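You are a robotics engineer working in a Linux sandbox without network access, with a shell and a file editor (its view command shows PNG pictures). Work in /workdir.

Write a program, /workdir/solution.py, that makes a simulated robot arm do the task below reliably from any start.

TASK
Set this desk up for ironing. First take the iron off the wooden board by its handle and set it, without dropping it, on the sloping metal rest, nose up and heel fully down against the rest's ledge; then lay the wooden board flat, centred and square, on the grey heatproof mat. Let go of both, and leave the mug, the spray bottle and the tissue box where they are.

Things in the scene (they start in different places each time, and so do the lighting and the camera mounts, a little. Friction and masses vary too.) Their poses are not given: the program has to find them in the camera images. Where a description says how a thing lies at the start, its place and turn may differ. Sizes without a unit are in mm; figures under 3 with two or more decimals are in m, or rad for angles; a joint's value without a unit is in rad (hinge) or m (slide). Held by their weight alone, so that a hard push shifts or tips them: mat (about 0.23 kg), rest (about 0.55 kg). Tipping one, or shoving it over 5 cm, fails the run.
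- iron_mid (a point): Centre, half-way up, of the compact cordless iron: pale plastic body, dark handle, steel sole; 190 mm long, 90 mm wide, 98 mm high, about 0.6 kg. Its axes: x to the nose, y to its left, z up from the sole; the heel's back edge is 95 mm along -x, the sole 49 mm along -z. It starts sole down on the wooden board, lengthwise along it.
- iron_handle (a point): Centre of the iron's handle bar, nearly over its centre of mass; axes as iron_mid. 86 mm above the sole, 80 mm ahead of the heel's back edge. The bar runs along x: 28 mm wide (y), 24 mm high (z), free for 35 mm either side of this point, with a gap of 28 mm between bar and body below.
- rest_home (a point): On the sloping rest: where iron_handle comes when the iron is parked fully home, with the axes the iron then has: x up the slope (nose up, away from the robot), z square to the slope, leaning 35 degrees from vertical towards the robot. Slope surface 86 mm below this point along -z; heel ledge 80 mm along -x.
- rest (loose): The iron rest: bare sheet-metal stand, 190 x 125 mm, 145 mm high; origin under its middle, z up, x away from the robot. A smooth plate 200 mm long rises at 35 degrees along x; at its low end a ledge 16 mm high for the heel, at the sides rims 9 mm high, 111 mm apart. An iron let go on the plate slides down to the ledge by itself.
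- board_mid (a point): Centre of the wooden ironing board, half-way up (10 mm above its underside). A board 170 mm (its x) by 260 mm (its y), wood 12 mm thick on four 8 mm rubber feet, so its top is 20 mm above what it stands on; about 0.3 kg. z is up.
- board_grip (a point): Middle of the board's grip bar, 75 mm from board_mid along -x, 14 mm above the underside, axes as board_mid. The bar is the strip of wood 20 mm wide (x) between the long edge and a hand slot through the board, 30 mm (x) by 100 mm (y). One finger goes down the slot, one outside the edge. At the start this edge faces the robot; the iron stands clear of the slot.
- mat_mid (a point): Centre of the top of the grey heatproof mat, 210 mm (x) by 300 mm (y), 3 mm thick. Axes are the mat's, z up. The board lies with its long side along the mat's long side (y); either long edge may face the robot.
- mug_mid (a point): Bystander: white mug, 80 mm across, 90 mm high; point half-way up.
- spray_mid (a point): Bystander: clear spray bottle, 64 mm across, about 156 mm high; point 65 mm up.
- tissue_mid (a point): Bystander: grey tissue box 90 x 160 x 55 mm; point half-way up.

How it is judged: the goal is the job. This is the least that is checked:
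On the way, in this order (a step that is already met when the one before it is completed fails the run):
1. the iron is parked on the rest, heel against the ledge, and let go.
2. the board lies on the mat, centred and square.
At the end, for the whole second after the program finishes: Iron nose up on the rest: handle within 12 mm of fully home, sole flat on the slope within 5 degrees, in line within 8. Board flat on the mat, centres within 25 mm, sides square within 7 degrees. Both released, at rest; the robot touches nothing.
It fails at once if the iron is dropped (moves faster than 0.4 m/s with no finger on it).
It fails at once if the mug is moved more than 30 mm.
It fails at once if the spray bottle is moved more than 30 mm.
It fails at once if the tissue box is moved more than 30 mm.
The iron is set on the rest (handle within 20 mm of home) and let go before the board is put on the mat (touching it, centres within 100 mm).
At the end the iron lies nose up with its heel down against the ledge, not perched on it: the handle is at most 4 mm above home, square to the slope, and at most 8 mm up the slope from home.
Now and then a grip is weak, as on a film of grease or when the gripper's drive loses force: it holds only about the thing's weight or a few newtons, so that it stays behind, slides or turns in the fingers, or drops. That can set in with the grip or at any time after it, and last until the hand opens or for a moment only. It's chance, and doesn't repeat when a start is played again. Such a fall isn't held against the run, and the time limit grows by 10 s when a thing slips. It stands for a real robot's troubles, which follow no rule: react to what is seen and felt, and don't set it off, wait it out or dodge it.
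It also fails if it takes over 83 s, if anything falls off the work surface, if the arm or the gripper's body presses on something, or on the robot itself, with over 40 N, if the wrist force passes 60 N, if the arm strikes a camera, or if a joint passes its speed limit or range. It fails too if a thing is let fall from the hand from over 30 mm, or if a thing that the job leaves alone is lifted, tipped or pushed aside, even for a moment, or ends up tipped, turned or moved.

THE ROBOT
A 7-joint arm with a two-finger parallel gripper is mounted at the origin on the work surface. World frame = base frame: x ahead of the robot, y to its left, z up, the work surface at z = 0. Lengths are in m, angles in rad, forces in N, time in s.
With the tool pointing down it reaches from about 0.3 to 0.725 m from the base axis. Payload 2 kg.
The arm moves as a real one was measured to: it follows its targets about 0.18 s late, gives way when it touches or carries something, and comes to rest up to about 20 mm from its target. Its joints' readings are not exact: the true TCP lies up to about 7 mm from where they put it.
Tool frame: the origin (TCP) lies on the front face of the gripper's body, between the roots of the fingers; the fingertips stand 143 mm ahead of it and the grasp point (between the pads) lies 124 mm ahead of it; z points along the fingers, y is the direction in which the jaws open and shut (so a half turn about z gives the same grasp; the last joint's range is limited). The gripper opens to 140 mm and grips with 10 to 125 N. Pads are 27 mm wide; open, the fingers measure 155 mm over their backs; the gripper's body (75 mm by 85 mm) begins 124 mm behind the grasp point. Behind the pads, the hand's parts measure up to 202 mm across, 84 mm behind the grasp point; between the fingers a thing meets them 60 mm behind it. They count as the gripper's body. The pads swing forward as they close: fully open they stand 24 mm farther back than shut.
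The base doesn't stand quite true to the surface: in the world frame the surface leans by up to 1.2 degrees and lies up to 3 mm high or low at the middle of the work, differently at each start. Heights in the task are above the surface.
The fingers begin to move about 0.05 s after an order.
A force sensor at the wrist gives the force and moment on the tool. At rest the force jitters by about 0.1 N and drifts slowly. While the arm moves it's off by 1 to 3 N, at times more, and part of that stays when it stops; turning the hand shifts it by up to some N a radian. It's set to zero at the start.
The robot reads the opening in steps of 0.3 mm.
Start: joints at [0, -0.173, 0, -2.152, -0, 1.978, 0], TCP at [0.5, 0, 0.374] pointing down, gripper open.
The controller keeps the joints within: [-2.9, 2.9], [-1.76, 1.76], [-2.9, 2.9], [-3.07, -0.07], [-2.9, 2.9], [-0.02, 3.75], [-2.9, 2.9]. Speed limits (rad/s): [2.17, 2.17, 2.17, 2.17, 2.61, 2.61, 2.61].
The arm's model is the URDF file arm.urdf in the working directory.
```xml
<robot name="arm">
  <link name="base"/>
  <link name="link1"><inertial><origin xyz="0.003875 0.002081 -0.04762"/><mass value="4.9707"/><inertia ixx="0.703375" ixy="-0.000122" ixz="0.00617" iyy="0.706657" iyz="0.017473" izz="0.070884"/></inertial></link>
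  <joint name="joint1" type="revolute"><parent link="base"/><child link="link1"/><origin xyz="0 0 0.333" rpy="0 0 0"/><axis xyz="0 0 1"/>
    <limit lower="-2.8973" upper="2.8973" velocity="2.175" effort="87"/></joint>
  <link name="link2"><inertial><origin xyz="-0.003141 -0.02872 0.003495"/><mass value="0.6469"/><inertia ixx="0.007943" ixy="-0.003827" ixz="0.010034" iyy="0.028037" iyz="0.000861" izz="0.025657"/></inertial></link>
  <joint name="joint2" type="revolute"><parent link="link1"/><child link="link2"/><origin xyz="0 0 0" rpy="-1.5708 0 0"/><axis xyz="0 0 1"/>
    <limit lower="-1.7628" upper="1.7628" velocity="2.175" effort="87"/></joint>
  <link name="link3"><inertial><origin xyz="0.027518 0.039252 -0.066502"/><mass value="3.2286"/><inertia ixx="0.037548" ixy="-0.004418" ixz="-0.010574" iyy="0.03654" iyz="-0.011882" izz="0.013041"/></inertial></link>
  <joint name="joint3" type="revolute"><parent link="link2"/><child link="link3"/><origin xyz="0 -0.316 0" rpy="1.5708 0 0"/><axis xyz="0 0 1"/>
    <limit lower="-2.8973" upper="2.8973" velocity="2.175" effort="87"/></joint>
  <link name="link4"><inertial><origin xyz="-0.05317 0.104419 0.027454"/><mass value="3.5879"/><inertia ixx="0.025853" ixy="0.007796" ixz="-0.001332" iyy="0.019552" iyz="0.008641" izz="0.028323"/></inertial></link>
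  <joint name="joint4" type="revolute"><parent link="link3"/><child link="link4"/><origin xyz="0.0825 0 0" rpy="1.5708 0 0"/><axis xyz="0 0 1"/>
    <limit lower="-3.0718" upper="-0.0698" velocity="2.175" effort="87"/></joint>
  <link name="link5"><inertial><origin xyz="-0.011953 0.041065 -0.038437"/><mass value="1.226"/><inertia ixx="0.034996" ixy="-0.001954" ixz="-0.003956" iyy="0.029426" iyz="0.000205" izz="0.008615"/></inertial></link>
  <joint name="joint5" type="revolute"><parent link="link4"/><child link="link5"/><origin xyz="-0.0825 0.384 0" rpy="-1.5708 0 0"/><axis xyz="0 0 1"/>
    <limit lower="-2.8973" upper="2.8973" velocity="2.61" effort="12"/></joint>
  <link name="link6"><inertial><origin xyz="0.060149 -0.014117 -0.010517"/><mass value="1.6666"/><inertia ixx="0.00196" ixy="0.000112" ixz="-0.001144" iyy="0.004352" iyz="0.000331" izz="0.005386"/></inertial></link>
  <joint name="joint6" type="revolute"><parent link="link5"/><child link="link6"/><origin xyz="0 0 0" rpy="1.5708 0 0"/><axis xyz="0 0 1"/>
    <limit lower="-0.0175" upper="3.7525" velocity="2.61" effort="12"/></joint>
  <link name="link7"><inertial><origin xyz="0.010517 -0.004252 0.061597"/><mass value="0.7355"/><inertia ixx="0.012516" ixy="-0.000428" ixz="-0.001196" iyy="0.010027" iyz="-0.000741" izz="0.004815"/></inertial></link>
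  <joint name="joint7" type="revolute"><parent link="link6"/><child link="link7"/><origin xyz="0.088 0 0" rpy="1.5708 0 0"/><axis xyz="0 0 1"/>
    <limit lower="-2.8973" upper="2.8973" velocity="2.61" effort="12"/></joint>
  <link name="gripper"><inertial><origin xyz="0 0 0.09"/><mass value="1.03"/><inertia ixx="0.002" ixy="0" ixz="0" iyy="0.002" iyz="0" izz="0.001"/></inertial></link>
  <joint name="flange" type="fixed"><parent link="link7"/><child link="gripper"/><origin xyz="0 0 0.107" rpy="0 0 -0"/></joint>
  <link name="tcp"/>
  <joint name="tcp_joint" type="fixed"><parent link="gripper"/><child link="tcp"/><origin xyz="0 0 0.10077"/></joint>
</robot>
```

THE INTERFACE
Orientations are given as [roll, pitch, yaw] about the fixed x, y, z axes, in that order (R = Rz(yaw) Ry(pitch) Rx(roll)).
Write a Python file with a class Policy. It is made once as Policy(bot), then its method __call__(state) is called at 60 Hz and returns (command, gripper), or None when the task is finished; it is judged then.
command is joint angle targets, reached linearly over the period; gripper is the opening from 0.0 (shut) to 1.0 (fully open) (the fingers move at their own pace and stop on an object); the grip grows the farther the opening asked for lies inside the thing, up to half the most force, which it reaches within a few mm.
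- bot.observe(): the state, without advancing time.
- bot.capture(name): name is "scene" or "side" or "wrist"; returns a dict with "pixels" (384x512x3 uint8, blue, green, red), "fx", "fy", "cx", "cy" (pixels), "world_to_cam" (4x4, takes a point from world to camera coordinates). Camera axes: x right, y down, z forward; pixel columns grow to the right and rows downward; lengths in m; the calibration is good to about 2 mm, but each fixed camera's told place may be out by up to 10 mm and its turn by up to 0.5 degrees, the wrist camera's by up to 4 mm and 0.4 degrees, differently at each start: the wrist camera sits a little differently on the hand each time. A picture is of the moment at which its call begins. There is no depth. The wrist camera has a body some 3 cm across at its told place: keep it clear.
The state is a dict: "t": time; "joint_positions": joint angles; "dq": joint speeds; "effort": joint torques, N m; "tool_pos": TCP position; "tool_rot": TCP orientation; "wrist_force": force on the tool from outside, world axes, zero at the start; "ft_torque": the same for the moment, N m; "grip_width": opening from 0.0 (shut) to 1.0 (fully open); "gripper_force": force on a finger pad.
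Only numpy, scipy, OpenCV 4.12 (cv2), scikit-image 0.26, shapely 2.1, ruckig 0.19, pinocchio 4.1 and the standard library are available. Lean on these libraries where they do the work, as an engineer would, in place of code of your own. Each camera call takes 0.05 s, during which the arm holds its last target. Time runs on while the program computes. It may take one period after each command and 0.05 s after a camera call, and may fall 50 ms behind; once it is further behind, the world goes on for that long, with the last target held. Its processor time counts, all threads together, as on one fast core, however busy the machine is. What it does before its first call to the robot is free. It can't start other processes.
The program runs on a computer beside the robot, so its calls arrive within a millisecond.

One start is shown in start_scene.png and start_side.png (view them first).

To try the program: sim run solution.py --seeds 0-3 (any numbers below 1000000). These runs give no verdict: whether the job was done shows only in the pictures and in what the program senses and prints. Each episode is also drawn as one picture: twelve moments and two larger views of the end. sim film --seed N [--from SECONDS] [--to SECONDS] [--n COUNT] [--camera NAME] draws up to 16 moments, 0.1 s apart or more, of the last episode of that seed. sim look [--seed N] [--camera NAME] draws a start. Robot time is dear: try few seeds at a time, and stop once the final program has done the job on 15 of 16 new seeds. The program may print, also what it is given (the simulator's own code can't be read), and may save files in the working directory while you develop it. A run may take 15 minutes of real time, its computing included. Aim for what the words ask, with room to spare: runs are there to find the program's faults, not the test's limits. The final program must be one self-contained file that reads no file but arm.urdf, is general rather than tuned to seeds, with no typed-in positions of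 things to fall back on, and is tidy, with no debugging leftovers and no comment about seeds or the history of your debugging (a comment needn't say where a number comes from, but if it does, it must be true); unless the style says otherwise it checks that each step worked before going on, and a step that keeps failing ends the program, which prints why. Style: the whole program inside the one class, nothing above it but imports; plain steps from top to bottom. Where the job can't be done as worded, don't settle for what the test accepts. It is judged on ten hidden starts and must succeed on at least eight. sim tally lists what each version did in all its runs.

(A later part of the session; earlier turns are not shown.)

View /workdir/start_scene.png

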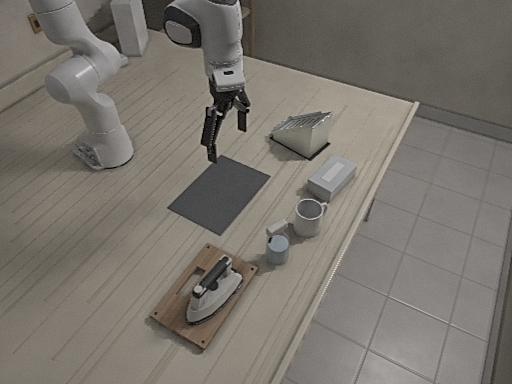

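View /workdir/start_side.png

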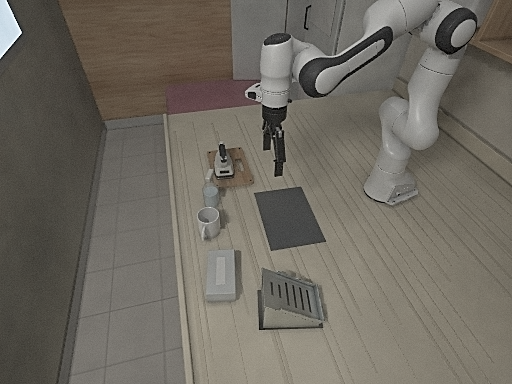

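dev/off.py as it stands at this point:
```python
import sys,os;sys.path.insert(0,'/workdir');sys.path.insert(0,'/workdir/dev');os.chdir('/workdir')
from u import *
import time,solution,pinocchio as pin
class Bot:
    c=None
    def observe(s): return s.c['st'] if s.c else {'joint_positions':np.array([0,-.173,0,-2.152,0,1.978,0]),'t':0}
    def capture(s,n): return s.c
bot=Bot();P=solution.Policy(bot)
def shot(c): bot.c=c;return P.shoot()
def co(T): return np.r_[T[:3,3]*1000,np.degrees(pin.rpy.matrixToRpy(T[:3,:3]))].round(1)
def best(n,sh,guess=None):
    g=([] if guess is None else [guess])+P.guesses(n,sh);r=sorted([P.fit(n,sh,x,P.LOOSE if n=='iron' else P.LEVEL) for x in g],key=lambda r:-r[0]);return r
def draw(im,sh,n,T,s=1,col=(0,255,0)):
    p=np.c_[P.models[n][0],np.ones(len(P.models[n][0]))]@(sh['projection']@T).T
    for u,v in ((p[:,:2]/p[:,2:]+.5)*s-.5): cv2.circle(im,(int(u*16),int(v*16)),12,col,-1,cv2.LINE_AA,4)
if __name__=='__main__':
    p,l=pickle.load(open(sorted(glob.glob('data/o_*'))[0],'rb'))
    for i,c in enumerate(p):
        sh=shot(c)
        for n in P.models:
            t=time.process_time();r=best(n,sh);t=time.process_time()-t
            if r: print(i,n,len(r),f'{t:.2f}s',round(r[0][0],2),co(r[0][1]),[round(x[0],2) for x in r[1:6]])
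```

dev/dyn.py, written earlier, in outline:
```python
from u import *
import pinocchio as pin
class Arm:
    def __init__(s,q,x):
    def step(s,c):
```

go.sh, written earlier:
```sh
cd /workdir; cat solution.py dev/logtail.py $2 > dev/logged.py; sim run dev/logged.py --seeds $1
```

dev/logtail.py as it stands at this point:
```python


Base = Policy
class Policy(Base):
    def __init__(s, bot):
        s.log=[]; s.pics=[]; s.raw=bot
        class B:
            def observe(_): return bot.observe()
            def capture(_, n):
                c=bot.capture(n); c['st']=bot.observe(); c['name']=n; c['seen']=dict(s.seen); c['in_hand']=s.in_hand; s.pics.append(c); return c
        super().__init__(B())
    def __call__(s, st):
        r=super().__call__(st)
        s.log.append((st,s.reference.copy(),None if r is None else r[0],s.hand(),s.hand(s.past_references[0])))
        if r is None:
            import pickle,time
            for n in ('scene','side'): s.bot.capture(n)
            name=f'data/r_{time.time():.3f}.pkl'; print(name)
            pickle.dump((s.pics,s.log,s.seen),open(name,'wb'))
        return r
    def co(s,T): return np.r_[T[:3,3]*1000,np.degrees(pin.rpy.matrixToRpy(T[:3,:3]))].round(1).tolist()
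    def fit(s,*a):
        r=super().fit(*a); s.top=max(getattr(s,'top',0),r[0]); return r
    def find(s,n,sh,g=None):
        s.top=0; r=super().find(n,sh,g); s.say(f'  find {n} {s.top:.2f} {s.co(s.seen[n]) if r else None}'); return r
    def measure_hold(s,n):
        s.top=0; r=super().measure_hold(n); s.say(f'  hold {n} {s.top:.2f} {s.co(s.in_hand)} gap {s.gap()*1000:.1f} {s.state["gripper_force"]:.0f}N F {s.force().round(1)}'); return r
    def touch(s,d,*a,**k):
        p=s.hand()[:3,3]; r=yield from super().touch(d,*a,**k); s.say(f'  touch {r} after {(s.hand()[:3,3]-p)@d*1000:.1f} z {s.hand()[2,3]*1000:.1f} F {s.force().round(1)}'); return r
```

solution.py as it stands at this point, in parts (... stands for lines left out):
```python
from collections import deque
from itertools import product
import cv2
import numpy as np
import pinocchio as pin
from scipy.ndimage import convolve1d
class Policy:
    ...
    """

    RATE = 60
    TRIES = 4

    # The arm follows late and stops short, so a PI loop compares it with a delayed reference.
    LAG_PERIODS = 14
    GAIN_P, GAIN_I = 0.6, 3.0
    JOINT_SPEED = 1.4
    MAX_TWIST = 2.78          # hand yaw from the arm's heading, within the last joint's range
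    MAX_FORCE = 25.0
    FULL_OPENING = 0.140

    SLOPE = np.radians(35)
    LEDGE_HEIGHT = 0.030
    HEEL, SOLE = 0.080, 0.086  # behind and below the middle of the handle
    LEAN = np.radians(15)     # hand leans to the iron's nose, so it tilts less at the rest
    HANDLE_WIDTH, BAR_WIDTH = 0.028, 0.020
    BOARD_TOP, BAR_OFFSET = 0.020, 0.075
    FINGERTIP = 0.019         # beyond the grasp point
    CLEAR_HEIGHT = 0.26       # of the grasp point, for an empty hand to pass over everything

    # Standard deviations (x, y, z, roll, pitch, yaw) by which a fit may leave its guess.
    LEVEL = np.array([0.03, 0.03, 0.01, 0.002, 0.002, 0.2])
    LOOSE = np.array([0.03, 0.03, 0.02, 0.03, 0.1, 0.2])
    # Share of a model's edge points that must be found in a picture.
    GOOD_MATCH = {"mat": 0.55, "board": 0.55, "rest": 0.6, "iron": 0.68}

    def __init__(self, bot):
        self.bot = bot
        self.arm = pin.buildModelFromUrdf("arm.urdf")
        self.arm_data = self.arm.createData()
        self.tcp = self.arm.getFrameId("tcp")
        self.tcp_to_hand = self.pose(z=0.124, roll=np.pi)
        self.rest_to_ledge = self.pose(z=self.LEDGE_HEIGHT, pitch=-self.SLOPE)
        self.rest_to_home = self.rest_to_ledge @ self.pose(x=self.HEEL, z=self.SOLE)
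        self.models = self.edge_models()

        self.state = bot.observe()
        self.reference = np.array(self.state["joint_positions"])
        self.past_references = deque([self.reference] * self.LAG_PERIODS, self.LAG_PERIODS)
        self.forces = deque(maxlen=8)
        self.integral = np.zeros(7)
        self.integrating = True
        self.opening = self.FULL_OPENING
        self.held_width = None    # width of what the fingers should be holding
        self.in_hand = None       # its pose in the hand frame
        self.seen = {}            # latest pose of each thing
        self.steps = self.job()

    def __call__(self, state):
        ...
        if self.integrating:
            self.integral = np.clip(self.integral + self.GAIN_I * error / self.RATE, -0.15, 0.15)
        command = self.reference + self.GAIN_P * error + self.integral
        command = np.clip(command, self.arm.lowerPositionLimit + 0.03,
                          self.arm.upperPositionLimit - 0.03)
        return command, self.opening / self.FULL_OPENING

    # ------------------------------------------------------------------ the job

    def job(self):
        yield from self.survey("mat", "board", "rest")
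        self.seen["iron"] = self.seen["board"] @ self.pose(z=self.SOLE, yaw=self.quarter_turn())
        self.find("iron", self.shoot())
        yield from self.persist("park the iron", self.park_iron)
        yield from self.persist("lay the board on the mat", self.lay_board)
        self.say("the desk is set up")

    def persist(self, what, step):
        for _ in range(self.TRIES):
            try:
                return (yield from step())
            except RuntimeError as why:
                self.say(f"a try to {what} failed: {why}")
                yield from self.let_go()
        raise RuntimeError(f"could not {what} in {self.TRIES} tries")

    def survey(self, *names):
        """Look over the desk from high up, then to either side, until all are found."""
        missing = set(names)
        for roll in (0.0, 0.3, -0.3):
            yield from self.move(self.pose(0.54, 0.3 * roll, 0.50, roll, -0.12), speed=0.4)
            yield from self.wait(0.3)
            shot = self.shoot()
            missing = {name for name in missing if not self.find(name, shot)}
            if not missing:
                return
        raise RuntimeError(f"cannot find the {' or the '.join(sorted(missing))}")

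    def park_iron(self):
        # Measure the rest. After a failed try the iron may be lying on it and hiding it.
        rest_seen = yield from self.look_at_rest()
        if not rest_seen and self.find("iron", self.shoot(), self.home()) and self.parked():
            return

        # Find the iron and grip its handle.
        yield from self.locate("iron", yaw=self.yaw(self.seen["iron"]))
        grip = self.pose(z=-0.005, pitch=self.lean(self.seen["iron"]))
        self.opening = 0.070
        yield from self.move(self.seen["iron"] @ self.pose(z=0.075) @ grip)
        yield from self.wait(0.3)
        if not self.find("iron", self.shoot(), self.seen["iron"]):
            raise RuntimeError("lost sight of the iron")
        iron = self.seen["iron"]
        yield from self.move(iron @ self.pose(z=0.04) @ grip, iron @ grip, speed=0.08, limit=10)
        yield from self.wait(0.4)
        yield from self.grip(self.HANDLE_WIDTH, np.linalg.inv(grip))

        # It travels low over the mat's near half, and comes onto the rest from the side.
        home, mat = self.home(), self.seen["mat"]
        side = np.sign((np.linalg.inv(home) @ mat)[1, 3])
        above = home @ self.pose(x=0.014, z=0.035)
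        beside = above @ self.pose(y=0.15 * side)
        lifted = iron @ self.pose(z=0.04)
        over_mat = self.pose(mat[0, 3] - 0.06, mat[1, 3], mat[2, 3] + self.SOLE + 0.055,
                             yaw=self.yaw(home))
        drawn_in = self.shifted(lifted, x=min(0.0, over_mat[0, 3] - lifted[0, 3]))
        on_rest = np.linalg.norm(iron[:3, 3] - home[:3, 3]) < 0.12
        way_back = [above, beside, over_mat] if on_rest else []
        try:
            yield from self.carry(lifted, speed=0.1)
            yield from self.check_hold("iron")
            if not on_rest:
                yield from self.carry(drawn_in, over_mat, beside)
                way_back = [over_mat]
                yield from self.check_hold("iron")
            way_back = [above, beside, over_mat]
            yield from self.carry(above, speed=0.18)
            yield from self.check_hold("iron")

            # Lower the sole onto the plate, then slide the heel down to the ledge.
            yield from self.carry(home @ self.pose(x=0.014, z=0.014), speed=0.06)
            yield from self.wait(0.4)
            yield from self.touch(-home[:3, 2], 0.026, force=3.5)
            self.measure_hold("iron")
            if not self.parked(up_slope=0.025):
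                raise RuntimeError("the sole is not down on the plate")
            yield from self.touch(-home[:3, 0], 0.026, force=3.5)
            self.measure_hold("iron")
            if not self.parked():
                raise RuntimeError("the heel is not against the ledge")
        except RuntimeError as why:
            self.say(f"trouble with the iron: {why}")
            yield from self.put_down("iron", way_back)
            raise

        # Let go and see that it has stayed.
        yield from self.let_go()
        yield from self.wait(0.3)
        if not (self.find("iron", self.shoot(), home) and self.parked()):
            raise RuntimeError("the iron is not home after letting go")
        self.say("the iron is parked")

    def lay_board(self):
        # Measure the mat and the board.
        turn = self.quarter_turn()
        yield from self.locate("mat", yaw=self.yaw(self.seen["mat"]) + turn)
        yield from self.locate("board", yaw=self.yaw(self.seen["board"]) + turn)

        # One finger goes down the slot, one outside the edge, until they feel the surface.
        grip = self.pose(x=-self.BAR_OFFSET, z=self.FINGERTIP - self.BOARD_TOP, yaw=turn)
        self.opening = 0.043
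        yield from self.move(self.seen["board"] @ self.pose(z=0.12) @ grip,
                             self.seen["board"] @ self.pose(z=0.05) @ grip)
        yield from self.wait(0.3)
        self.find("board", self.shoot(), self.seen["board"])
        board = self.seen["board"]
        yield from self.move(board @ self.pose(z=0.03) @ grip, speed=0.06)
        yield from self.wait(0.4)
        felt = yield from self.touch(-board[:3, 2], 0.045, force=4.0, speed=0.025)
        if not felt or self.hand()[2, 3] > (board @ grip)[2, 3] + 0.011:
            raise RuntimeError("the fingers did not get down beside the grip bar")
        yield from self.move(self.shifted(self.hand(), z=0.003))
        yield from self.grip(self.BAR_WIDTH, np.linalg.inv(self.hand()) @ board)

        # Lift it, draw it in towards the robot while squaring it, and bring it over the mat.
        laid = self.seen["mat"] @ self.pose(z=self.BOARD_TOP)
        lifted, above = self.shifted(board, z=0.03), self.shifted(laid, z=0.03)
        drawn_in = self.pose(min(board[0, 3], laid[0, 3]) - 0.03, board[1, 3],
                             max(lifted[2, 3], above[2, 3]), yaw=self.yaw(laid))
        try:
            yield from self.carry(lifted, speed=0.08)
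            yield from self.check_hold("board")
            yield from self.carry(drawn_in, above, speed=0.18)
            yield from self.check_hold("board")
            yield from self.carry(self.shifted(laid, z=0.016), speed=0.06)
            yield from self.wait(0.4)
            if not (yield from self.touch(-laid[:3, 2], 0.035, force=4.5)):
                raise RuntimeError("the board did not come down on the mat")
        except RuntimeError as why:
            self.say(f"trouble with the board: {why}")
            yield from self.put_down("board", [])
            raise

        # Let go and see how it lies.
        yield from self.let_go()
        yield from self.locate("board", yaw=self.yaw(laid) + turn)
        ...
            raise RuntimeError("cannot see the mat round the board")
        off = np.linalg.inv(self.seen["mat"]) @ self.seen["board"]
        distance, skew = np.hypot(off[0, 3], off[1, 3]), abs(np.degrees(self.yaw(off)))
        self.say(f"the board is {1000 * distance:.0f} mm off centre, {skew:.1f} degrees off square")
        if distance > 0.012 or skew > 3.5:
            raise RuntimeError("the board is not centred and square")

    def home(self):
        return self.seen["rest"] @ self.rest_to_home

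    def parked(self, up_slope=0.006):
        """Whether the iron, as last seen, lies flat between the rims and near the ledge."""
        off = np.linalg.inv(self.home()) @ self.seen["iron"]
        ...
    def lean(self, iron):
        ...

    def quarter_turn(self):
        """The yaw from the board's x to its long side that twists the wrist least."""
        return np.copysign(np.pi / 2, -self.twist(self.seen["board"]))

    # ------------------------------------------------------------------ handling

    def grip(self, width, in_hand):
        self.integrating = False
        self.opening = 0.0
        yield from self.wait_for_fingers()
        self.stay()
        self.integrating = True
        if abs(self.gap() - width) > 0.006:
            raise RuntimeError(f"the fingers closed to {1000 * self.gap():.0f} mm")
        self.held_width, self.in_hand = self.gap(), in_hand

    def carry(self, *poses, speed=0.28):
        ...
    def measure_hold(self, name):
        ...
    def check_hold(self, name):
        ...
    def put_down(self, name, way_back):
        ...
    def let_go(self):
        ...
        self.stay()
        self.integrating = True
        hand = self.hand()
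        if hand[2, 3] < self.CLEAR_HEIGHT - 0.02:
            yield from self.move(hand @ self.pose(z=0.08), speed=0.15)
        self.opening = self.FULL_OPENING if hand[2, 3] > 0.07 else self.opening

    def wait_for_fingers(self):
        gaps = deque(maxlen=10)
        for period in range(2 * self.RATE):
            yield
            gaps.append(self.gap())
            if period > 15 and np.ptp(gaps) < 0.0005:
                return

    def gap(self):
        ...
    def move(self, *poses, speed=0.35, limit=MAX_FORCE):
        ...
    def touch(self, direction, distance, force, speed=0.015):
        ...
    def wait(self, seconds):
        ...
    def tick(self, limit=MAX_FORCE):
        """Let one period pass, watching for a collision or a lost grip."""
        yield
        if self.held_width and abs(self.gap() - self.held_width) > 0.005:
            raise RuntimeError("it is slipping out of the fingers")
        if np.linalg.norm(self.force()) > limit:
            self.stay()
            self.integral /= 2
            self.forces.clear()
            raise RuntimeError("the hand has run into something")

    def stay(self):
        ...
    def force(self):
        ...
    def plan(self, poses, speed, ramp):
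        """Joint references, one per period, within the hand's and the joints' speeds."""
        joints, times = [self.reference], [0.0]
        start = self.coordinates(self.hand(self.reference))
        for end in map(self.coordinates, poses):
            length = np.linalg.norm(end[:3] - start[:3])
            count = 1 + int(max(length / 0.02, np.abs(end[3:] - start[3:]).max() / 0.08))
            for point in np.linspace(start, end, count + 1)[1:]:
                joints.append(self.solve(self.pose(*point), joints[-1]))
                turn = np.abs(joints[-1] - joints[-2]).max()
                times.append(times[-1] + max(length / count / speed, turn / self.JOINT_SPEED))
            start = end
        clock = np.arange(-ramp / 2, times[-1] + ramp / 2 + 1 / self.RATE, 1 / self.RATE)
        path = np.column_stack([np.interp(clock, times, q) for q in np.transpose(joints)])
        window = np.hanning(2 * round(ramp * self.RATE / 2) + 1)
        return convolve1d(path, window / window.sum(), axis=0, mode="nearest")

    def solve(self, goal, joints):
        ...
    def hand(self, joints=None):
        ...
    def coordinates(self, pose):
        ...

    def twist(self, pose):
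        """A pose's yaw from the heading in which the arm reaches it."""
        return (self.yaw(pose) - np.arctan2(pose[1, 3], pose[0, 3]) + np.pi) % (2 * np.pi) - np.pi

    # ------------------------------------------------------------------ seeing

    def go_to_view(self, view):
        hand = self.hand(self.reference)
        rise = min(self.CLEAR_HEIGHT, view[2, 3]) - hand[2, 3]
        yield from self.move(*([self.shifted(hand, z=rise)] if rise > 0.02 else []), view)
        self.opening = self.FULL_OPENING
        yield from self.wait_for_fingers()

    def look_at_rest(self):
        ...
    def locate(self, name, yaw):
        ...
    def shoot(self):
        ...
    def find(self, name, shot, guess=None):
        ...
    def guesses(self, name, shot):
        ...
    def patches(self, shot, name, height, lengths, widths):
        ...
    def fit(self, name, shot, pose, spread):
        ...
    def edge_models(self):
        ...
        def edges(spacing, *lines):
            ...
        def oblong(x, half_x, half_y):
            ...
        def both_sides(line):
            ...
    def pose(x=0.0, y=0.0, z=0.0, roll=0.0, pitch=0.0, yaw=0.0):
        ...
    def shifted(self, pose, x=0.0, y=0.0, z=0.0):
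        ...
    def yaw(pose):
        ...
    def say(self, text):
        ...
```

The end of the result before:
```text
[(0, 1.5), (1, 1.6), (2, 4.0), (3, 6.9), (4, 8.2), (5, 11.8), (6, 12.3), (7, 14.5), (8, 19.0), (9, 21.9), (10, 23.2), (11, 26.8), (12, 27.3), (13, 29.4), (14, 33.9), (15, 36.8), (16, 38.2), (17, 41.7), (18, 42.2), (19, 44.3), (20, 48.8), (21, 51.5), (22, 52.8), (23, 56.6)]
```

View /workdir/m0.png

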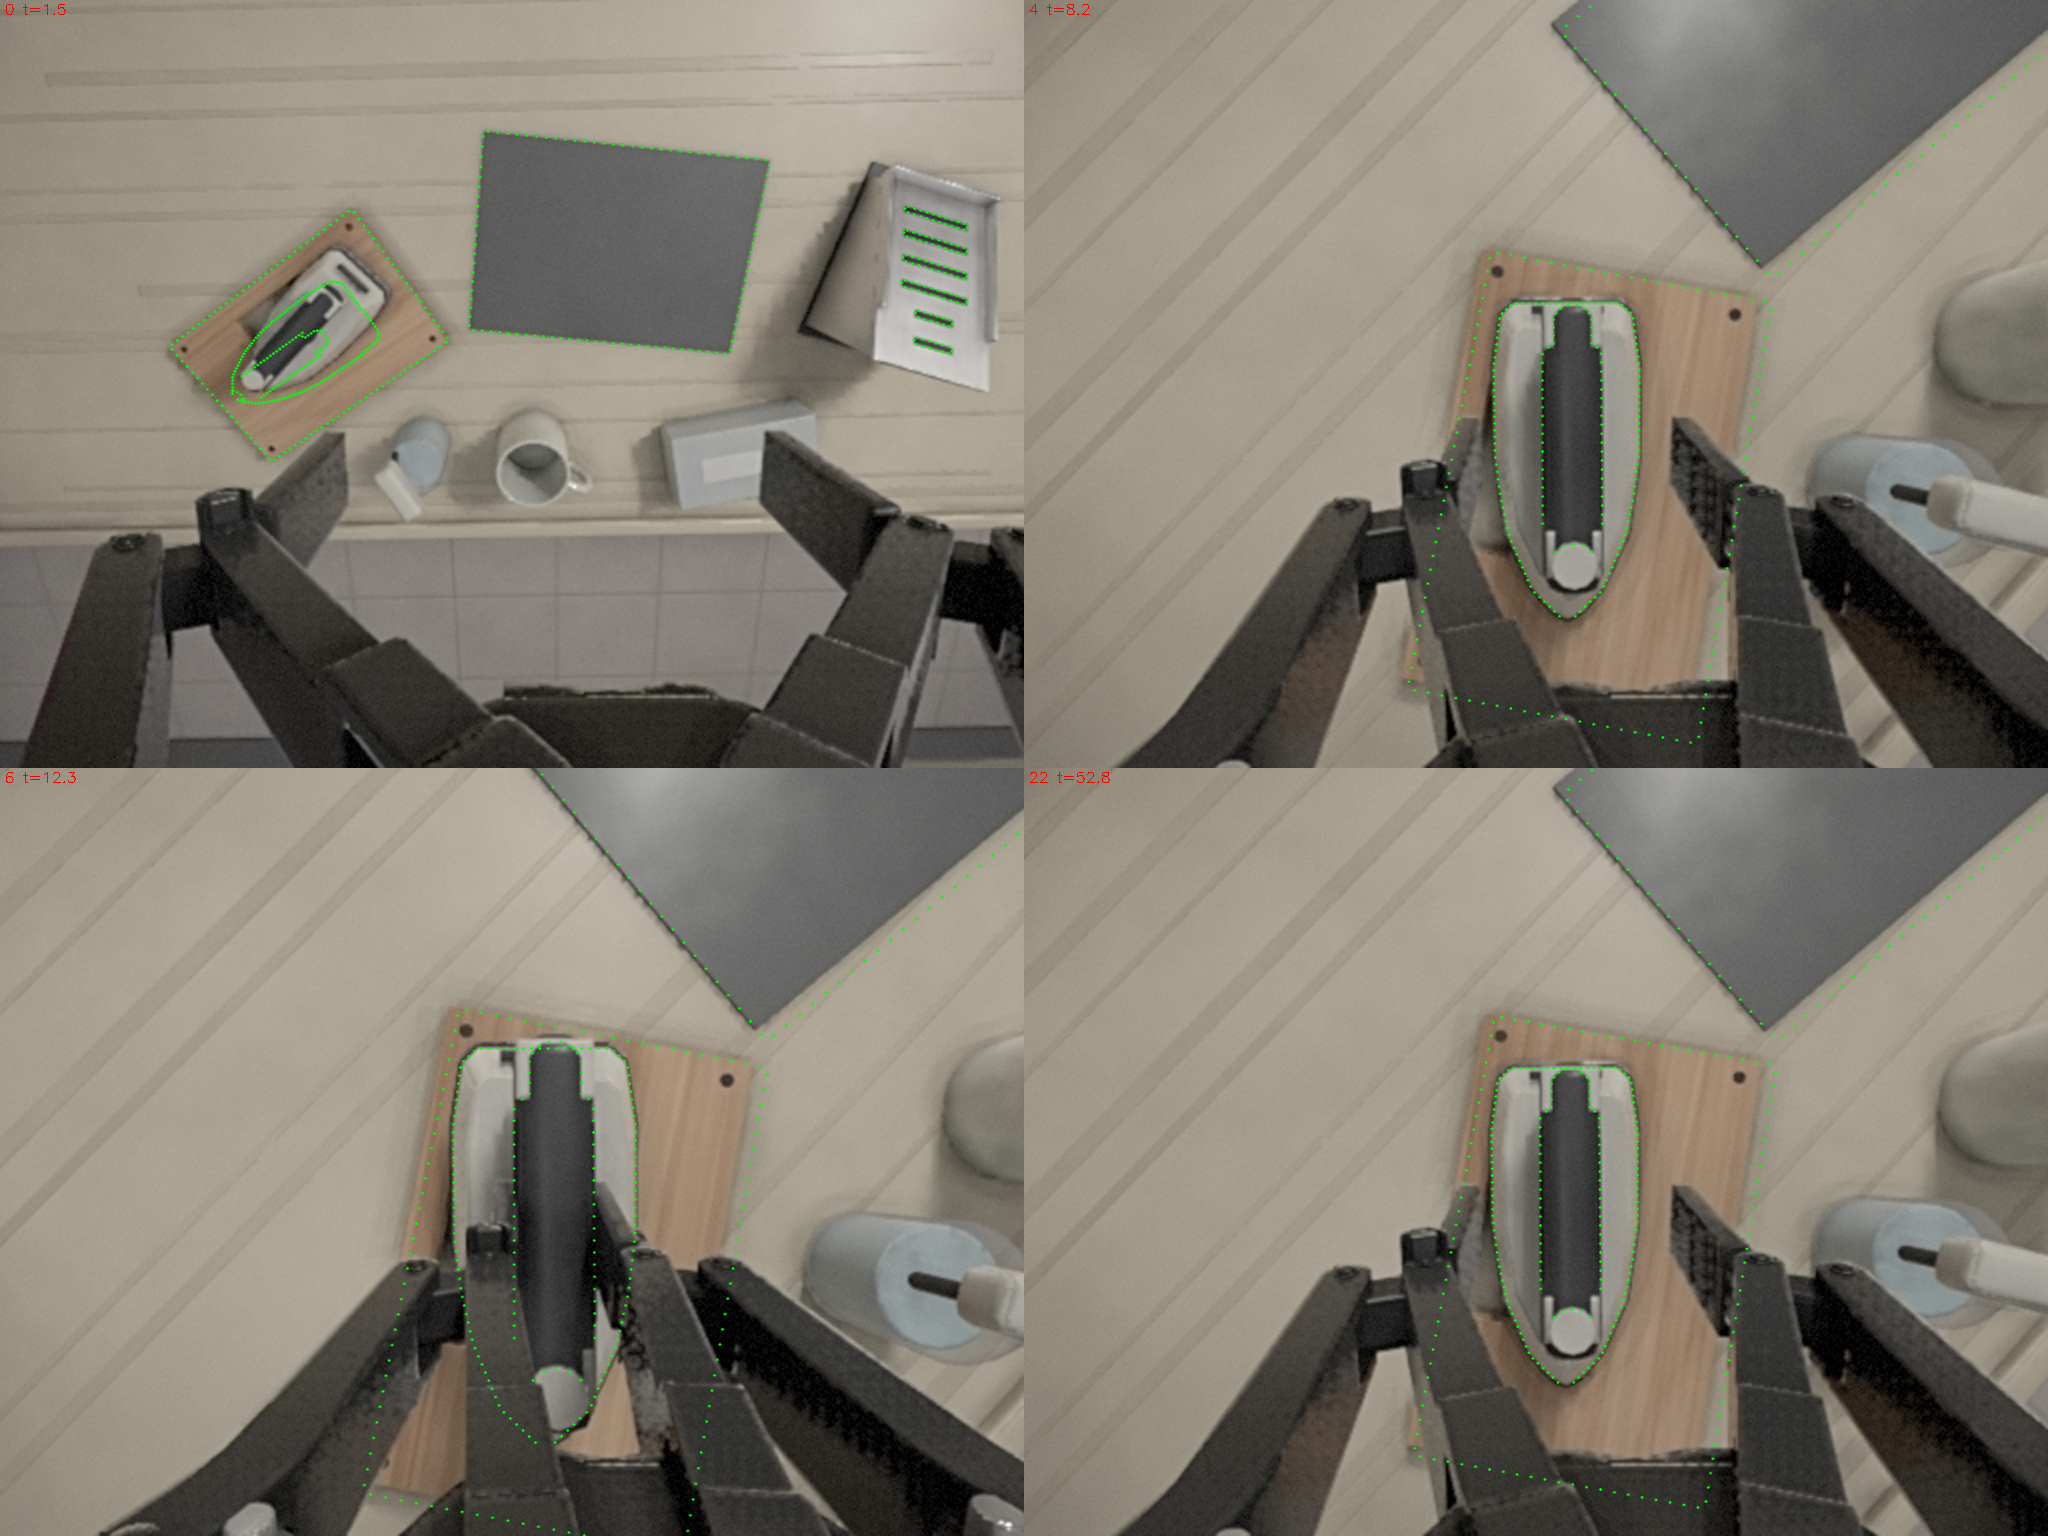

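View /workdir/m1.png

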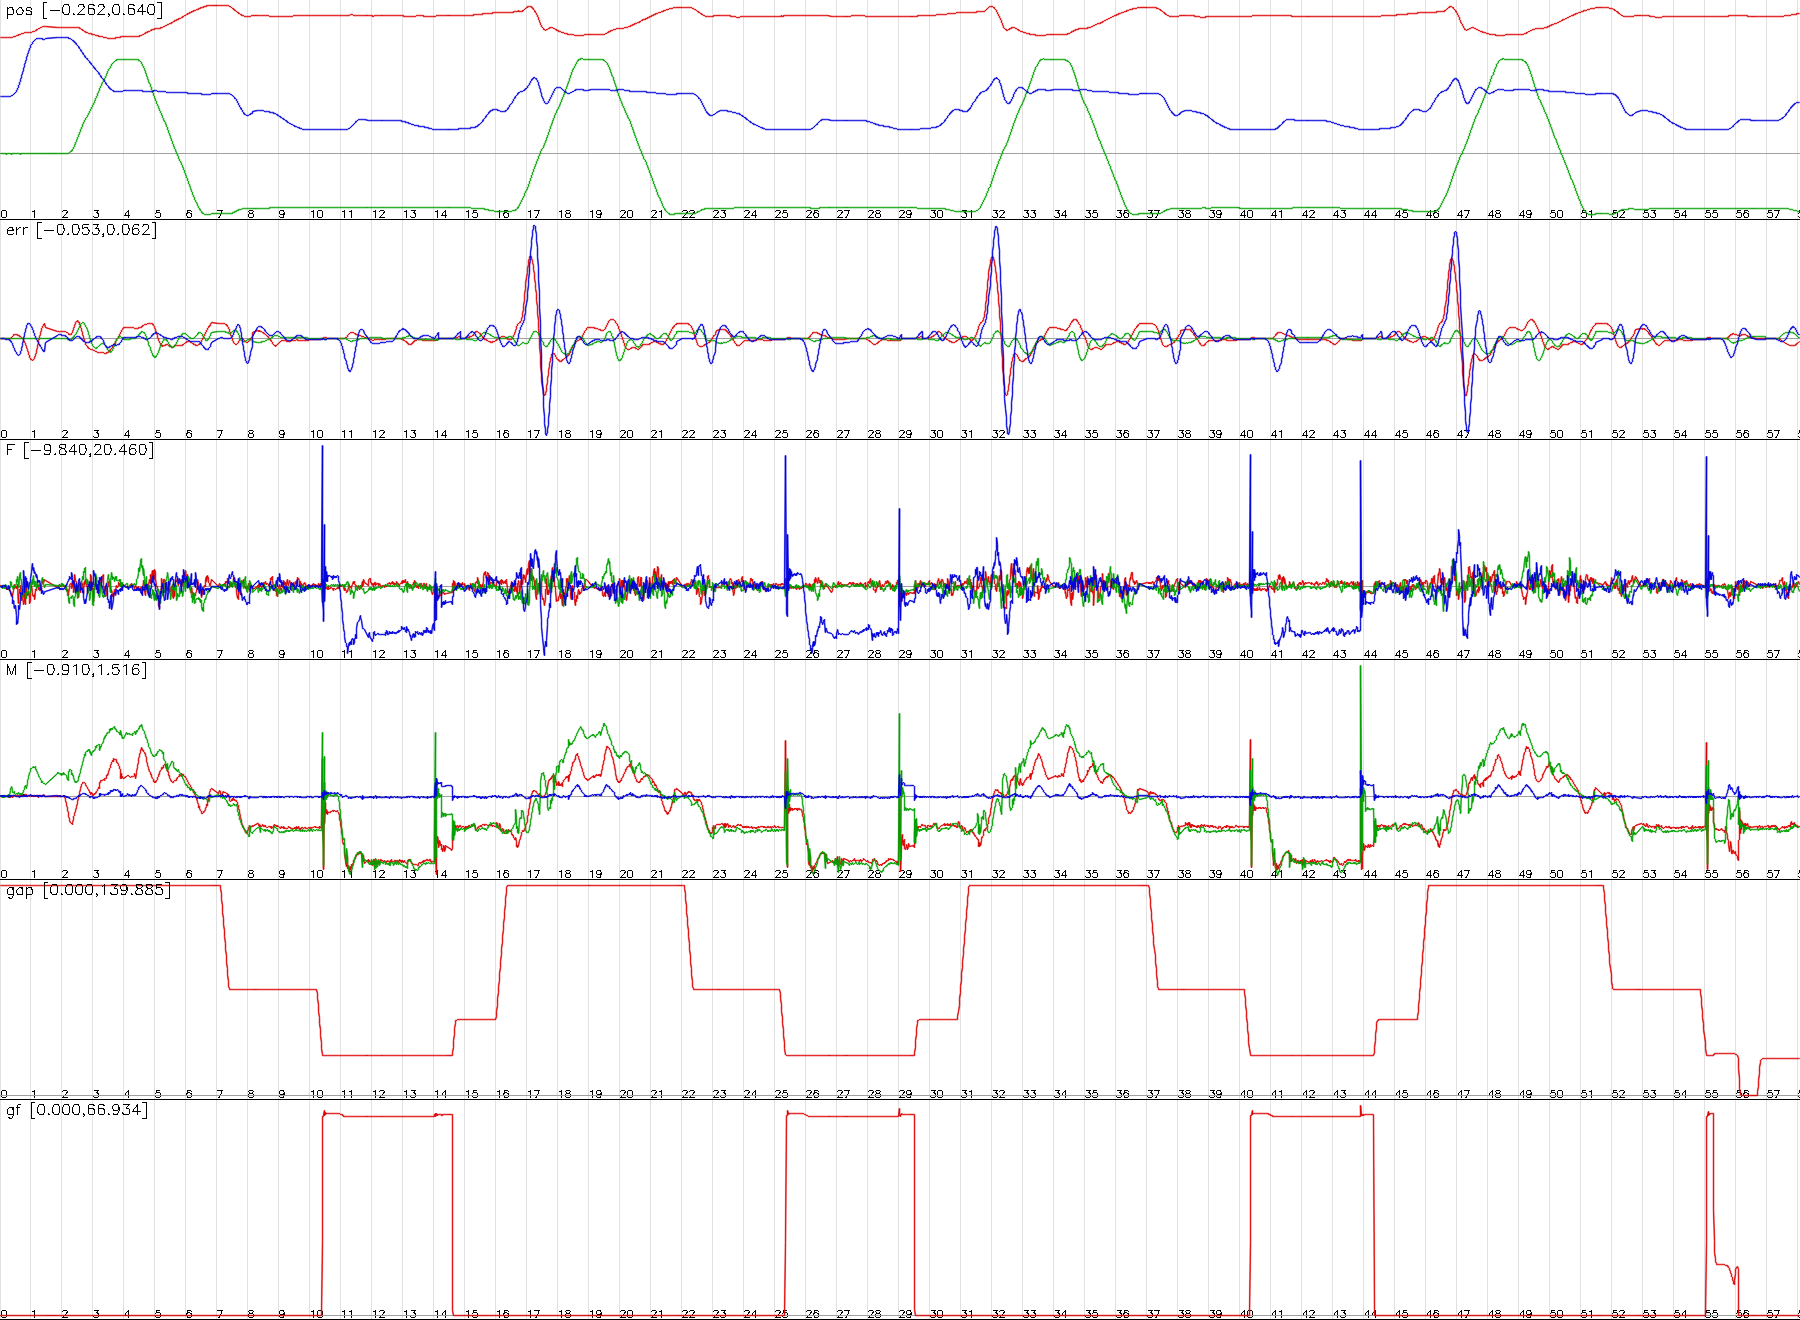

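```bash
cd /workdir/dev; cat > trk.py <<'E'
from off import *
os.chdir('dev');import dyn;os.chdir('..')
from multiprocessing import Pool
import itertools
x0=np.load('dev/dyn.npy')
class M(solution.Policy):
    def shoot(s): return None
    def find(s,n,sh,g=None): s.seen[n]=s.true[n];return True
    def parked(s,**k): return True
    def measure_hold(s,n): return True
    def grip(s,w,ih,*a): s.in_hand=ih;s.opening=0;yield from s.wait(.8)
    def touch(s,d,dist,force,speed=.015):
        yield from s.move(s.shifted(s.hand(s.reference),*(d*dist*.7)),speed=speed);return True
    def say(s,t):
        if 'fail' in t or 'stop' in t: s.bad=t
    def let_go(s):
        if s.hand()[2,3]<.05: s.true['board']=s.true['mat']@s.pose(z=.02)
        yield from super().let_go()
    def plan(s,poses,speed,ramp): return super().plan(poses,speed,ramp*s.rs)
def run(a):
    js,rs,kp,ki=a;E=[];T=[];L=[]
    for k in range(3):
        p=M(Bot());p.bad=None;p.rs=rs;p.GAIN_P=kp;p.GAIN_I=ki
        p.JOINT_SPEED=np.array([1.2,js,1.2,js,1.5,1.5,1.7])
        b=[p.pose(.62,-.245,.02,yaw=.6),p.pose(.47,.4,.02,yaw=.1),p.pose(.55,.36,.02,yaw=-.3)][k];sg=np.sign(b[1,3])
        p.true=dict(board=b,mat=p.pose(.52,.03,.003,yaw=.1),rest=p.pose(.45,-sg*.38,0,yaw=.1),iron=b@p.pose(0,0,.086,yaw=[-1,1,-1][k]*np.pi/2))
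        A=dyn.Arm(p.reference,x0);st=dict(joint_positions=p.reference,t=0,wrist_force=np.zeros(3),grip_width=.5,gripper_force=60,ft_torque=np.zeros(3));n=0
        while (r:=p(st)) is not None and not p.bad:
            n+=1;st=dict(st,joint_positions=A.step(r[0]),t=n/60);h=p.hand(p.past_references[0]);e=np.linalg.norm((p.hand()-h)[:3,3])*1e3;E.append(e)
            if h[2,3]<.2:L.append(e)
        T.append(n/60)
    return a,np.mean(T).round(1),np.mean(E).round(1),np.max(E).round(1),np.mean(L).round(1),np.max(L).round(1)
if __name__=='__main__':
  with Pool(4) as Q:
    for r in Q.map(run,list(itertools.product([1.4,.8,.6],[1,1.5],[.2,.6],[2,3]))): print(r[0],*r[1:])
E
cd ..; sed -i 's|turn = np.abs(joints\[-1\] - joints\[-2\]).max()|turn_time = np.max(np.abs(joints[-1] - joints[-2]) / self.JOINT_SPEED)|; s|max(length / count / speed, turn / self.JOINT_SPEED)|max(length / count / speed, turn_time)|' solution.py; cd dev; OMP_NUM_THREADS=1 python3 trk.py
```

```text
(1.4, 1, 0.2, 2) 43.8 5.6 21.4 4.3 17.4
(1.4, 1, 0.2, 3) 43.8 5.8 24.1 4.5 21.6
(1.4, 1, 0.6, 2) 43.8 4.6 18.4 3.6 17.2
(1.4, 1, 0.6, 3) 43.9 4.8 20.3 3.7 18.4
(1.4, 1.5, 0.2, 2) 49.9 4.8 18.3 3.8 16.0
(1.4, 1.5, 0.2, 3) 49.8 4.9 20.3 3.8 18.8
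(1.4, 1.5, 0.6, 2) 49.9 3.8 15.0 3.0 12.7
(1.4, 1.5, 0.6, 3) 49.9 3.9 16.3 3.0 13.7
(0.8, 1, 0.2, 2) 45.1 5.2 21.4 4.1 15.6
(0.8, 1, 0.2, 3) 45.1 5.5 24.1 4.3 18.1
(0.8, 1, 0.6, 2) 45.1 4.3 18.4 3.5 17.0
(0.8, 1, 0.6, 3) 45.1 4.5 20.3 3.6 19.4
(0.8, 1.5, 0.2, 2) 51.2 4.6 18.2 3.7 13.8
(0.8, 1.5, 0.2, 3) 51.1 4.6 20.2 3.7 15.3
(0.8, 1.5, 0.6, 2) 51.2 3.6 14.9 2.9 12.5
(0.8, 1.5, 0.6, 3) 51.1 3.7 16.3 2.9 14.3
(0.6, 1, 0.2, 2) 46.9 4.8 19.8 4.0 15.6
(0.6, 1, 0.2, 3) 46.9 5.1 22.5 4.2 18.3
(0.6, 1, 0.6, 2) 46.9 4.0 17.0 3.3 16.9
(0.6, 1, 0.6, 3) 47.0 4.2 18.9 3.5 18.9
(0.6, 1.5, 0.2, 2) 53.0 4.3 16.6 3.6 12.9
(0.6, 1.5, 0.2, 3) 52.9 4.3 18.6 3.6 15.4
(0.6, 1.5, 0.6, 2) 53.0 3.4 13.7 2.8 12.1
(0.6, 1.5, 0.6, 3) 53.0 3.4 15.1 2.8 14.1
```

```bash
cd /workdir; python3 - <<'E'
s=open('solution.py').read()
a=s.index('    # ------------------------------------------------------------------ the job')
b=s.index('    def home(self):')
s=s[:a]+'''    # ------------------------------------------------------------------ the job

    def job(self):
        yield from self.survey("mat", "board", "rest")
        if not self.find("iron", self.shoot()):
            self.seen["iron"] = self.seen["board"] @ self.pose(z=self.SOLE, yaw=self.quarter_turn())
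        yield from self.persist("park the iron", self.park_iron)
        yield from self.persist("lay the board on the mat", self.lay_board)
        self.say("the desk is set up")

    def persist(self, what, step):
        for _ in range(self.TRIES):
            try:
                return (yield from step())
            except RuntimeError as why:
                self.say(f"a try to {what} failed: {why}")
            yield from self.recover()
        raise RuntimeError(f"could not {what} in {self.TRIES} tries")

    def park_iron(self):
        # Measure the rest, unless that is done. A slipped iron may be lying on it, even at home.
        if not self.rest_measured:
            yield from self.go_to_view(self.home() @ self.pose(0.08, 0, 0.09, pitch=self.LEAN))
            shot = self.shoot()
            self.rest_measured = self.find("rest", shot, self.seen["rest"])
            if not self.rest_measured and not self.find("iron", shot, self.home()):
                raise RuntimeError("cannot make out the rest from close by")
            if not self.rest_measured and self.parked():
                return

        # Find the iron, look again from just above it, and grip its handle.
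        yield from self.locate("iron", yaw=self.yaw(self.seen["iron"]))
        grip = self.pose(z=-0.005, pitch=self.lean(self.seen["iron"]))
        self.opening = 0.070
        yield from self.move(self.seen["iron"] @ self.pose(z=0.075) @ grip)
        yield from self.wait(0.3)
        if not self.find("iron", self.shoot(), self.seen["iron"]):
            raise RuntimeError("lost sight of the iron")
        iron = self.seen["iron"]
        yield from self.move(iron @ self.pose(z=0.04) @ grip, iron @ grip, speed=0.08, limit=10)
        yield from self.wait(0.3)
        yield from self.grip("iron", self.HANDLE_WIDTH, np.linalg.inv(grip))

        # Lift it. It then travels low over the mat's near half to a place beside the rest.
        home, mat = self.home(), self.seen["mat"]
        above = home @ self.pose(x=0.014, z=0.035)
        beside = above @ self.pose(y=np.copysign(0.15, (np.linalg.inv(home) @ mat)[1, 3]))
        over_mat = self.pose(mat[0, 3] - 0.05, mat[1, 3], mat[2, 3] + self.SOLE + 0.06,
                             yaw=self.yaw(home))
        off_rest = [self.shifted(above, z=0.05), self.shifted(beside, z=0.05), over_mat]
        on_rest = np.linalg.norm(iron[:3, 3] - home[:3, 3]) < 0.12
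        self.way_back = off_rest if on_rest else []
        lifted = iron @ self.pose(z=0.04)
        yield from self.carry(lifted, speed=0.1)
        yield from self.check_hold()
        if not on_rest:
            drawn_in = self.shifted(lifted, x=min(0.0, over_mat[0, 3] - lifted[0, 3]))
            self.way_back = [over_mat]
            yield from self.carry(drawn_in, over_mat, beside)
            yield from self.check_hold()

        # Bring it over the plate. From here a weak grip is best met by setting it down.
        self.way_back, self.rest_measured, self.needs_firm_grip = off_rest, False, False
        yield from self.carry(above, speed=0.18)
        yield from self.check_hold()

        # Lower the sole onto the plate, then slide the heel down to the ledge.
        yield from self.carry(home @ self.pose(x=0.014, z=0.012), speed=0.06)
        yield from self.wait(0.4)
        yield from self.touch(-home[:3, 2], 0.024, force=3.5)
        if not (self.measure_hold() and self.parked(up_slope=0.025)):
            raise RuntimeError("the sole is not down on the plate")
        yield from self.touch(-home[:3, 0], 0.026, force=3.5)
        if not (self.measure_hold() and self.parked()):
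            raise RuntimeError("the heel is not against the ledge")

        # Let go and see that it has stayed.
        yield from self.let_go()
        yield from self.wait(0.3)
        if not (self.find("iron", self.shoot(), home) and self.parked()):
            raise RuntimeError("the iron is not home after letting go")
        self.say("the iron is parked")

    def lay_board(self):
        # Measure the mat and the board.
        turn = self.quarter_turn()
        yield from self.locate("mat", yaw=self.yaw(self.seen["mat"]) + turn)
        yield from self.locate("board", yaw=self.yaw(self.seen["board"]) + turn)

        # One finger goes down the slot, one outside the edge, until they feel the surface.
        grip = self.pose(x=-self.BAR_OFFSET, z=self.FINGERTIP - self.BOARD_TOP, yaw=turn)
        self.opening = 0.043
        yield from self.move(self.seen["board"] @ self.pose(z=0.12) @ grip,
                             self.seen["board"] @ self.pose(z=0.06) @ grip)
        yield from self.wait(0.3)
        self.find("board", self.shoot(), self.seen["board"])
        board = self.seen["board"]
        yield from self.move(board @ self.pose(z=0.03) @ grip, speed=0.06)
        yield from self.wait(0.4)
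        felt = yield from self.touch(-board[:3, 2], 0.045, force=4.0, speed=0.025)
        if not felt or self.hand()[2, 3] > (board @ grip)[2, 3] + 0.011:
            raise RuntimeError("the fingers did not get down beside the grip bar")
        yield from self.move(self.shifted(self.hand(), z=0.003))
        yield from self.grip("board", self.BAR_WIDTH, np.linalg.inv(self.hand()) @ board)

        # Lift it, draw it in towards the robot while squaring it, and bring it over the mat.
        laid = self.seen["mat"] @ self.pose(z=self.BOARD_TOP)
        lifted, above = self.shifted(board, z=0.03), self.shifted(laid, z=0.03)
        drawn_in = self.pose(min(board[0, 3], laid[0, 3]) - 0.03, board[1, 3],
                             max(lifted[2, 3], above[2, 3]), yaw=self.yaw(laid))
        yield from self.carry(lifted, speed=0.08)
        yield from self.check_hold()
        yield from self.carry(drawn_in, above, speed=0.18)
        yield from self.check_hold()

        # Set it down, let go and see how it lies.
        self.needs_firm_grip = False
        yield from self.carry(self.shifted(laid, z=0.014), speed=0.06)
        yield from self.wait(0.4)
        if not (yield from self.touch(-laid[:3, 2], 0.035, force=4.5)):
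            raise RuntimeError("the board did not come down on the mat")
        self.measure_hold()
        yield from self.let_go()
        yield from self.locate("board", yaw=self.yaw(laid) + turn)
        if not self.find("mat", self.shoot(), self.seen["mat"]):
            raise RuntimeError("cannot see the mat round the board")
        off = np.linalg.inv(self.seen["mat"]) @ self.seen["board"]
        distance, skew = np.hypot(off[0, 3], off[1, 3]), abs(np.degrees(self.yaw(off)))
        self.say(f"the board is {1000 * distance:.0f} mm off centre, {skew:.1f} degrees off square")
        if distance > 0.012 or skew > 3.5:
            raise RuntimeError("the board is not centred and square")

'''+s[b:]
a=s.index('    def grip(self, width')
b=s.index('    def wait_for_fingers')
s=s[:a]+'''    def grip(self, name, width, in_hand):
        """Close gently on a thing that should sit in the hand at the given pose."""
        self.integrating = False
        for opening in np.linspace(self.opening, width - 0.008, 20):
            self.opening = opening
            yield
        self.opening = 0.0
        yield from self.wait_for_fingers()
        self.stay()
        self.integrating = True
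        if abs(self.gap() - width) > 0.006:
            raise RuntimeError(f"the fingers closed to {1000 * self.gap():.0f} mm")
        self.held, self.held_width, self.in_hand = name, self.gap(), in_hand
        self.way_back, self.needs_firm_grip = [], True

    def carry(self, *poses, speed=0.28):
        """Move the held thing through poses of its own."""
        to_hand = np.linalg.inv(self.in_hand)
        yield from self.move(*[pose @ to_hand for pose in poses], speed=speed, limit=18)

    def measure_hold(self):
        """See how the held thing sits in the hand now. False if it is not found there."""
        shot, hand = self.shoot(), self.hand()
        slips = [self.pose(x=x, z=z, pitch=pitch) for x, z, pitch in
                 product((-0.015, 0, 0.015), (0, -0.025), np.radians([-15, 0, 15, 30]))]
        if self.held == "board":
            slips = [self.pose(z=z, roll=roll) for z in (0, -0.02) for roll in (-0.15, 0, 0.15)]
        match, pose = max((self.fit(self.held, shot, hand @ slip @ self.in_hand, self.LOOSE)
                           for slip in slips), key=lambda fit: fit[0])
        if match >= self.GOOD_MATCH_HELD:
            self.in_hand = np.linalg.inv(hand) @ pose
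        self.seen[self.held] = hand @ self.in_hand
        return match >= self.GOOD_MATCH_HELD

    def check_hold(self):
        yield from self.wait(0.25)
        before = self.in_hand
        if not self.measure_hold():
            raise RuntimeError(f"cannot see the {self.held} in the hand")
        change = np.linalg.inv(before) @ self.in_hand
        shift, turn = np.linalg.norm(change[:3, 3]), np.linalg.norm(pin.log3(change[:3, :3]))
        if shift > 0.014 or turn > np.radians(8):
            raise RuntimeError(f"the {self.held} has moved {1000 * shift:.0f} mm and "
                               f"{np.degrees(turn):.0f} degrees in the fingers")

    def recover(self):
        """After a failed try, set down whatever is still between the fingers and let go."""
        self.held_width = None
        yield from self.wait(0.3)
        if self.held and self.gap() > 0.008 and self.way_back:
            hand = self.hand(self.reference)
            yield from self.move(*[self.shifted(hand, *(place - hand)[:3, 3])
                                   for place in self.way_back], speed=0.28)
            yield from self.wait(0.25)
            if self.gap() > 0.008 and self.measure_hold():
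                thing = self.seen[self.held]
                yield from self.carry(self.pose(*thing[:3, 3], yaw=self.yaw(thing)))
                yield from self.wait(0.3)
        if self.held and self.gap() > 0.008:
            yield from self.touch(np.array([0, 0, -1.0]), self.hand()[2, 3], force=4.5, speed=0.04)
        if self.held:
            self.measure_hold()
        yield from self.let_go()

    def let_go(self):
        """Open a little and draw the fingers straight back."""
        self.held = self.held_width = None
        if self.opening == 0.0:
            self.integrating = False
            self.opening = self.gap() + 0.022
            yield from self.wait_for_fingers()
            self.stay()
            self.integrating = True
        if self.opening < self.FULL_OPENING:
            yield from self.move(self.hand(self.reference) @ self.pose(z=0.08), speed=0.15)
            self.opening = self.FULL_OPENING

'''+s[b:]
s=s.replace('''            raise RuntimeError("it is slipping out of the fingers")
''','''            raise RuntimeError(f"the {self.held} is slipping out of the fingers")
        if self.held_width and self.needs_firm_grip and self.state["gripper_force"] < 30:
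            raise RuntimeError(f"the grip on the {self.held} has gone weak")
''')
a=s.index('    def go_to_view');b=s.index('    def shoot')
s=s[:a]+'''    def survey(self, *names):
        """Look over the desk from high up, then to either side, until all are found."""
        missing = names
        for roll in (0.0, 0.3, -0.3):
            yield from self.go_to_view(self.pose(0.54, 0.3 * roll, 0.50, roll, -0.12))
            shot = self.shoot()
            missing = [name for name in missing if not self.find(name, shot)]
            if not missing:
                return
        raise RuntimeError(f"cannot find the {' or the '.join(missing)}")

    def locate(self, name, yaw):
        """Measure a thing from above where it was last seen, searching if it is not there."""
        for searched in (False, True):
            x, y, z = self.seen[name][:3, 3]
            height = max(self.CLEAR_HEIGHT, z + 0.13) if name == "iron" else 0.30
            view = self.pose(x, y, height, yaw=yaw) @ self.pose(x=0.04)
            view[:2, 3] *= min(1.0, self.VIEW_REACH / np.linalg.norm(view[:2, 3]))
            yield from self.go_to_view(view)
            if self.find(name, self.shoot(), self.seen[name]):
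                return
            if not searched:
                yield from self.survey(name)
        raise RuntimeError(f"cannot make out the {name} from close by")

    def go_to_view(self, view):
        """Rise clear of everything first, if the view is not straight above."""
        hand = self.hand(self.reference)
        rise = min(self.CLEAR_HEIGHT, view[2, 3]) - hand[2, 3]
        yield from self.move(*([self.shifted(hand, z=rise)] if rise > 0.02 else []), view)
        yield from self.wait(0.3)

'''+s[b:]
s=s.replace('''    JOINT_SPEED = 1.4
''','''    JOINT_SPEED = np.array([1.2, 0.75, 1.2, 0.75, 1.4, 1.4, 1.5])
''').replace('GAIN_I = 0.6, 3.0','GAIN_I = 0.6, 2.5').replace('ramp=0.5','ramp=0.6')
s=s.replace('''to pass over everything
''','''to pass over everything
    VIEW_REACH = 0.66         # farthest from the base that the hand goes to take a picture
''')
s=s.replace('''"iron": 0.68}
''','''"iron": 0.7}
    GOOD_MATCH_HELD = 0.45    # the fingers hide part of a held thing
''')
s=s.replace('''        self.held_width = None    # width of what the fingers should be holding
        self.in_hand = None       # its pose in the hand frame
''','''        self.held = None          # name of the thing in the fingers
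        self.held_width = None    # gap at which they gripped it, while the grip is watched
        self.in_hand = None       # its pose in the hand frame
        self.needs_firm_grip = True
        self.way_back = []        # places that lead to where it can safely be put down
        self.rest_measured = False
''')
open('solution.py','w').write(s)
s=open('dev/logtail.py').read()
s=s.replace("def measure_hold(s,n):","def measure_hold(s):").replace("super().measure_hold(n)","super().measure_hold()").replace("hold {n}","hold {s.held}")
open('dev/logtail.py','w').write(s)
E
sh dev/go.sh 0
```

```text
seed 0: ran (31.41 s, 1.26 s of it while the program computed)
  peaks (forces smoothed over 0.04 s; joint_speed as a share of its limit): {'wrist_N': 8.26, 'joint_speed': 0.54}
  printed:
      1.9 s    find mat 1.00 [528.5, 91.8, 5.8, -0.0, -0.0, -5.5]
      1.9 s    find board 1.00 [628.9, -242.7, 29.0, -0.0, 0.0, 34.3]
      1.9 s    find rest 1.00 [470.8, 413.9, 4.1, 0.0, 0.0, -16.0]
      2.1 s    find iron 0.93 [603.1, -231.8, 105.4, -0.0, -1.0, -45.6]
      4.6 s    find rest 1.00 [479.4, 416.4, 10.4, 0.0, 0.0, -16.0]
      7.7 s    find iron 0.97 [592.8, -231.6, 108.9, 0.0, -0.3, -45.2]
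      9.1 s    find iron 0.98 [593.8, -230.0, 109.1, 0.2, -0.3, -45.1]
     13.0 s    hold iron 0.64 [-1.0, 0.4, 5.1, -0.0, -15.1, 0.2] gap 26.0 62N F [ 0.3 -0.  -6.3]
     16.5 s    hold iron 0.66 [-1.1, 0.3, 4.9, -0.0, -15.0, 0.2] gap 26.0 62N F [-0.  -0.4 -6.4]
     18.2 s    hold iron 0.63 [-0.8, 0.4, 3.4, -0.1, -14.9, 0.1] gap 26.0 62N F [ 0.3  0.2 -6.6]
     21.4 s    touch True after 12.0 z 161.5 F [-0.7  0.5 -4.7]
     21.4 s    hold iron 0.60 [-0.4, 0.2, 2.6, -0.4, -15.1, 0.3] gap 26.0 62N F [-0.7  0.5 -4.7]
     21.4 s  iron from home: 14.6 mm up the slope, 0.1 mm aside, -1.5 mm above, tilted 0.3 and turned 0.1 degrees
     23.2 s    touch True after 11.2 z 154.8 F [ 1.  -0.3 -4. ]
     23.2 s    hold iron 0.59 [-0.6, 0.3, 2.8, -0.4, -14.9, 0.3] gap 26.0 62N F [ 1.  -0.3 -4. ]
     23.2 s  iron from home: 3.2 mm up the slope, 0.7 mm aside, -1.6 mm above, tilted 0.4 and turned 0.6 degrees
     25.1 s    find iron 0.55 None
     25.1 s  a try to park the iron failed: the iron is not home after letting go
     26.6 s    find rest 0.31 None
     26.6 s    find iron 0.59 None
     26.6 s  a try to park the iron failed: cannot make out the rest from close by
     28.1 s    find rest 0.32 None
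     28.1 s    find iron 0.61 None
     28.1 s  a try to park the iron failed: cannot make out the rest from close by
     29.5 s    find rest 0.39 None
     29.5 s    find iron 0.60 None
     29.5 s  a try to park the iron failed: cannot make out the rest from close by
     29.9 s  stopping: could not park the iron in 4 tries
    data/r_1799225442.966.pkl
seed 0 drawn, picture: /workdir/pics/film_4_0.png
1 run
```

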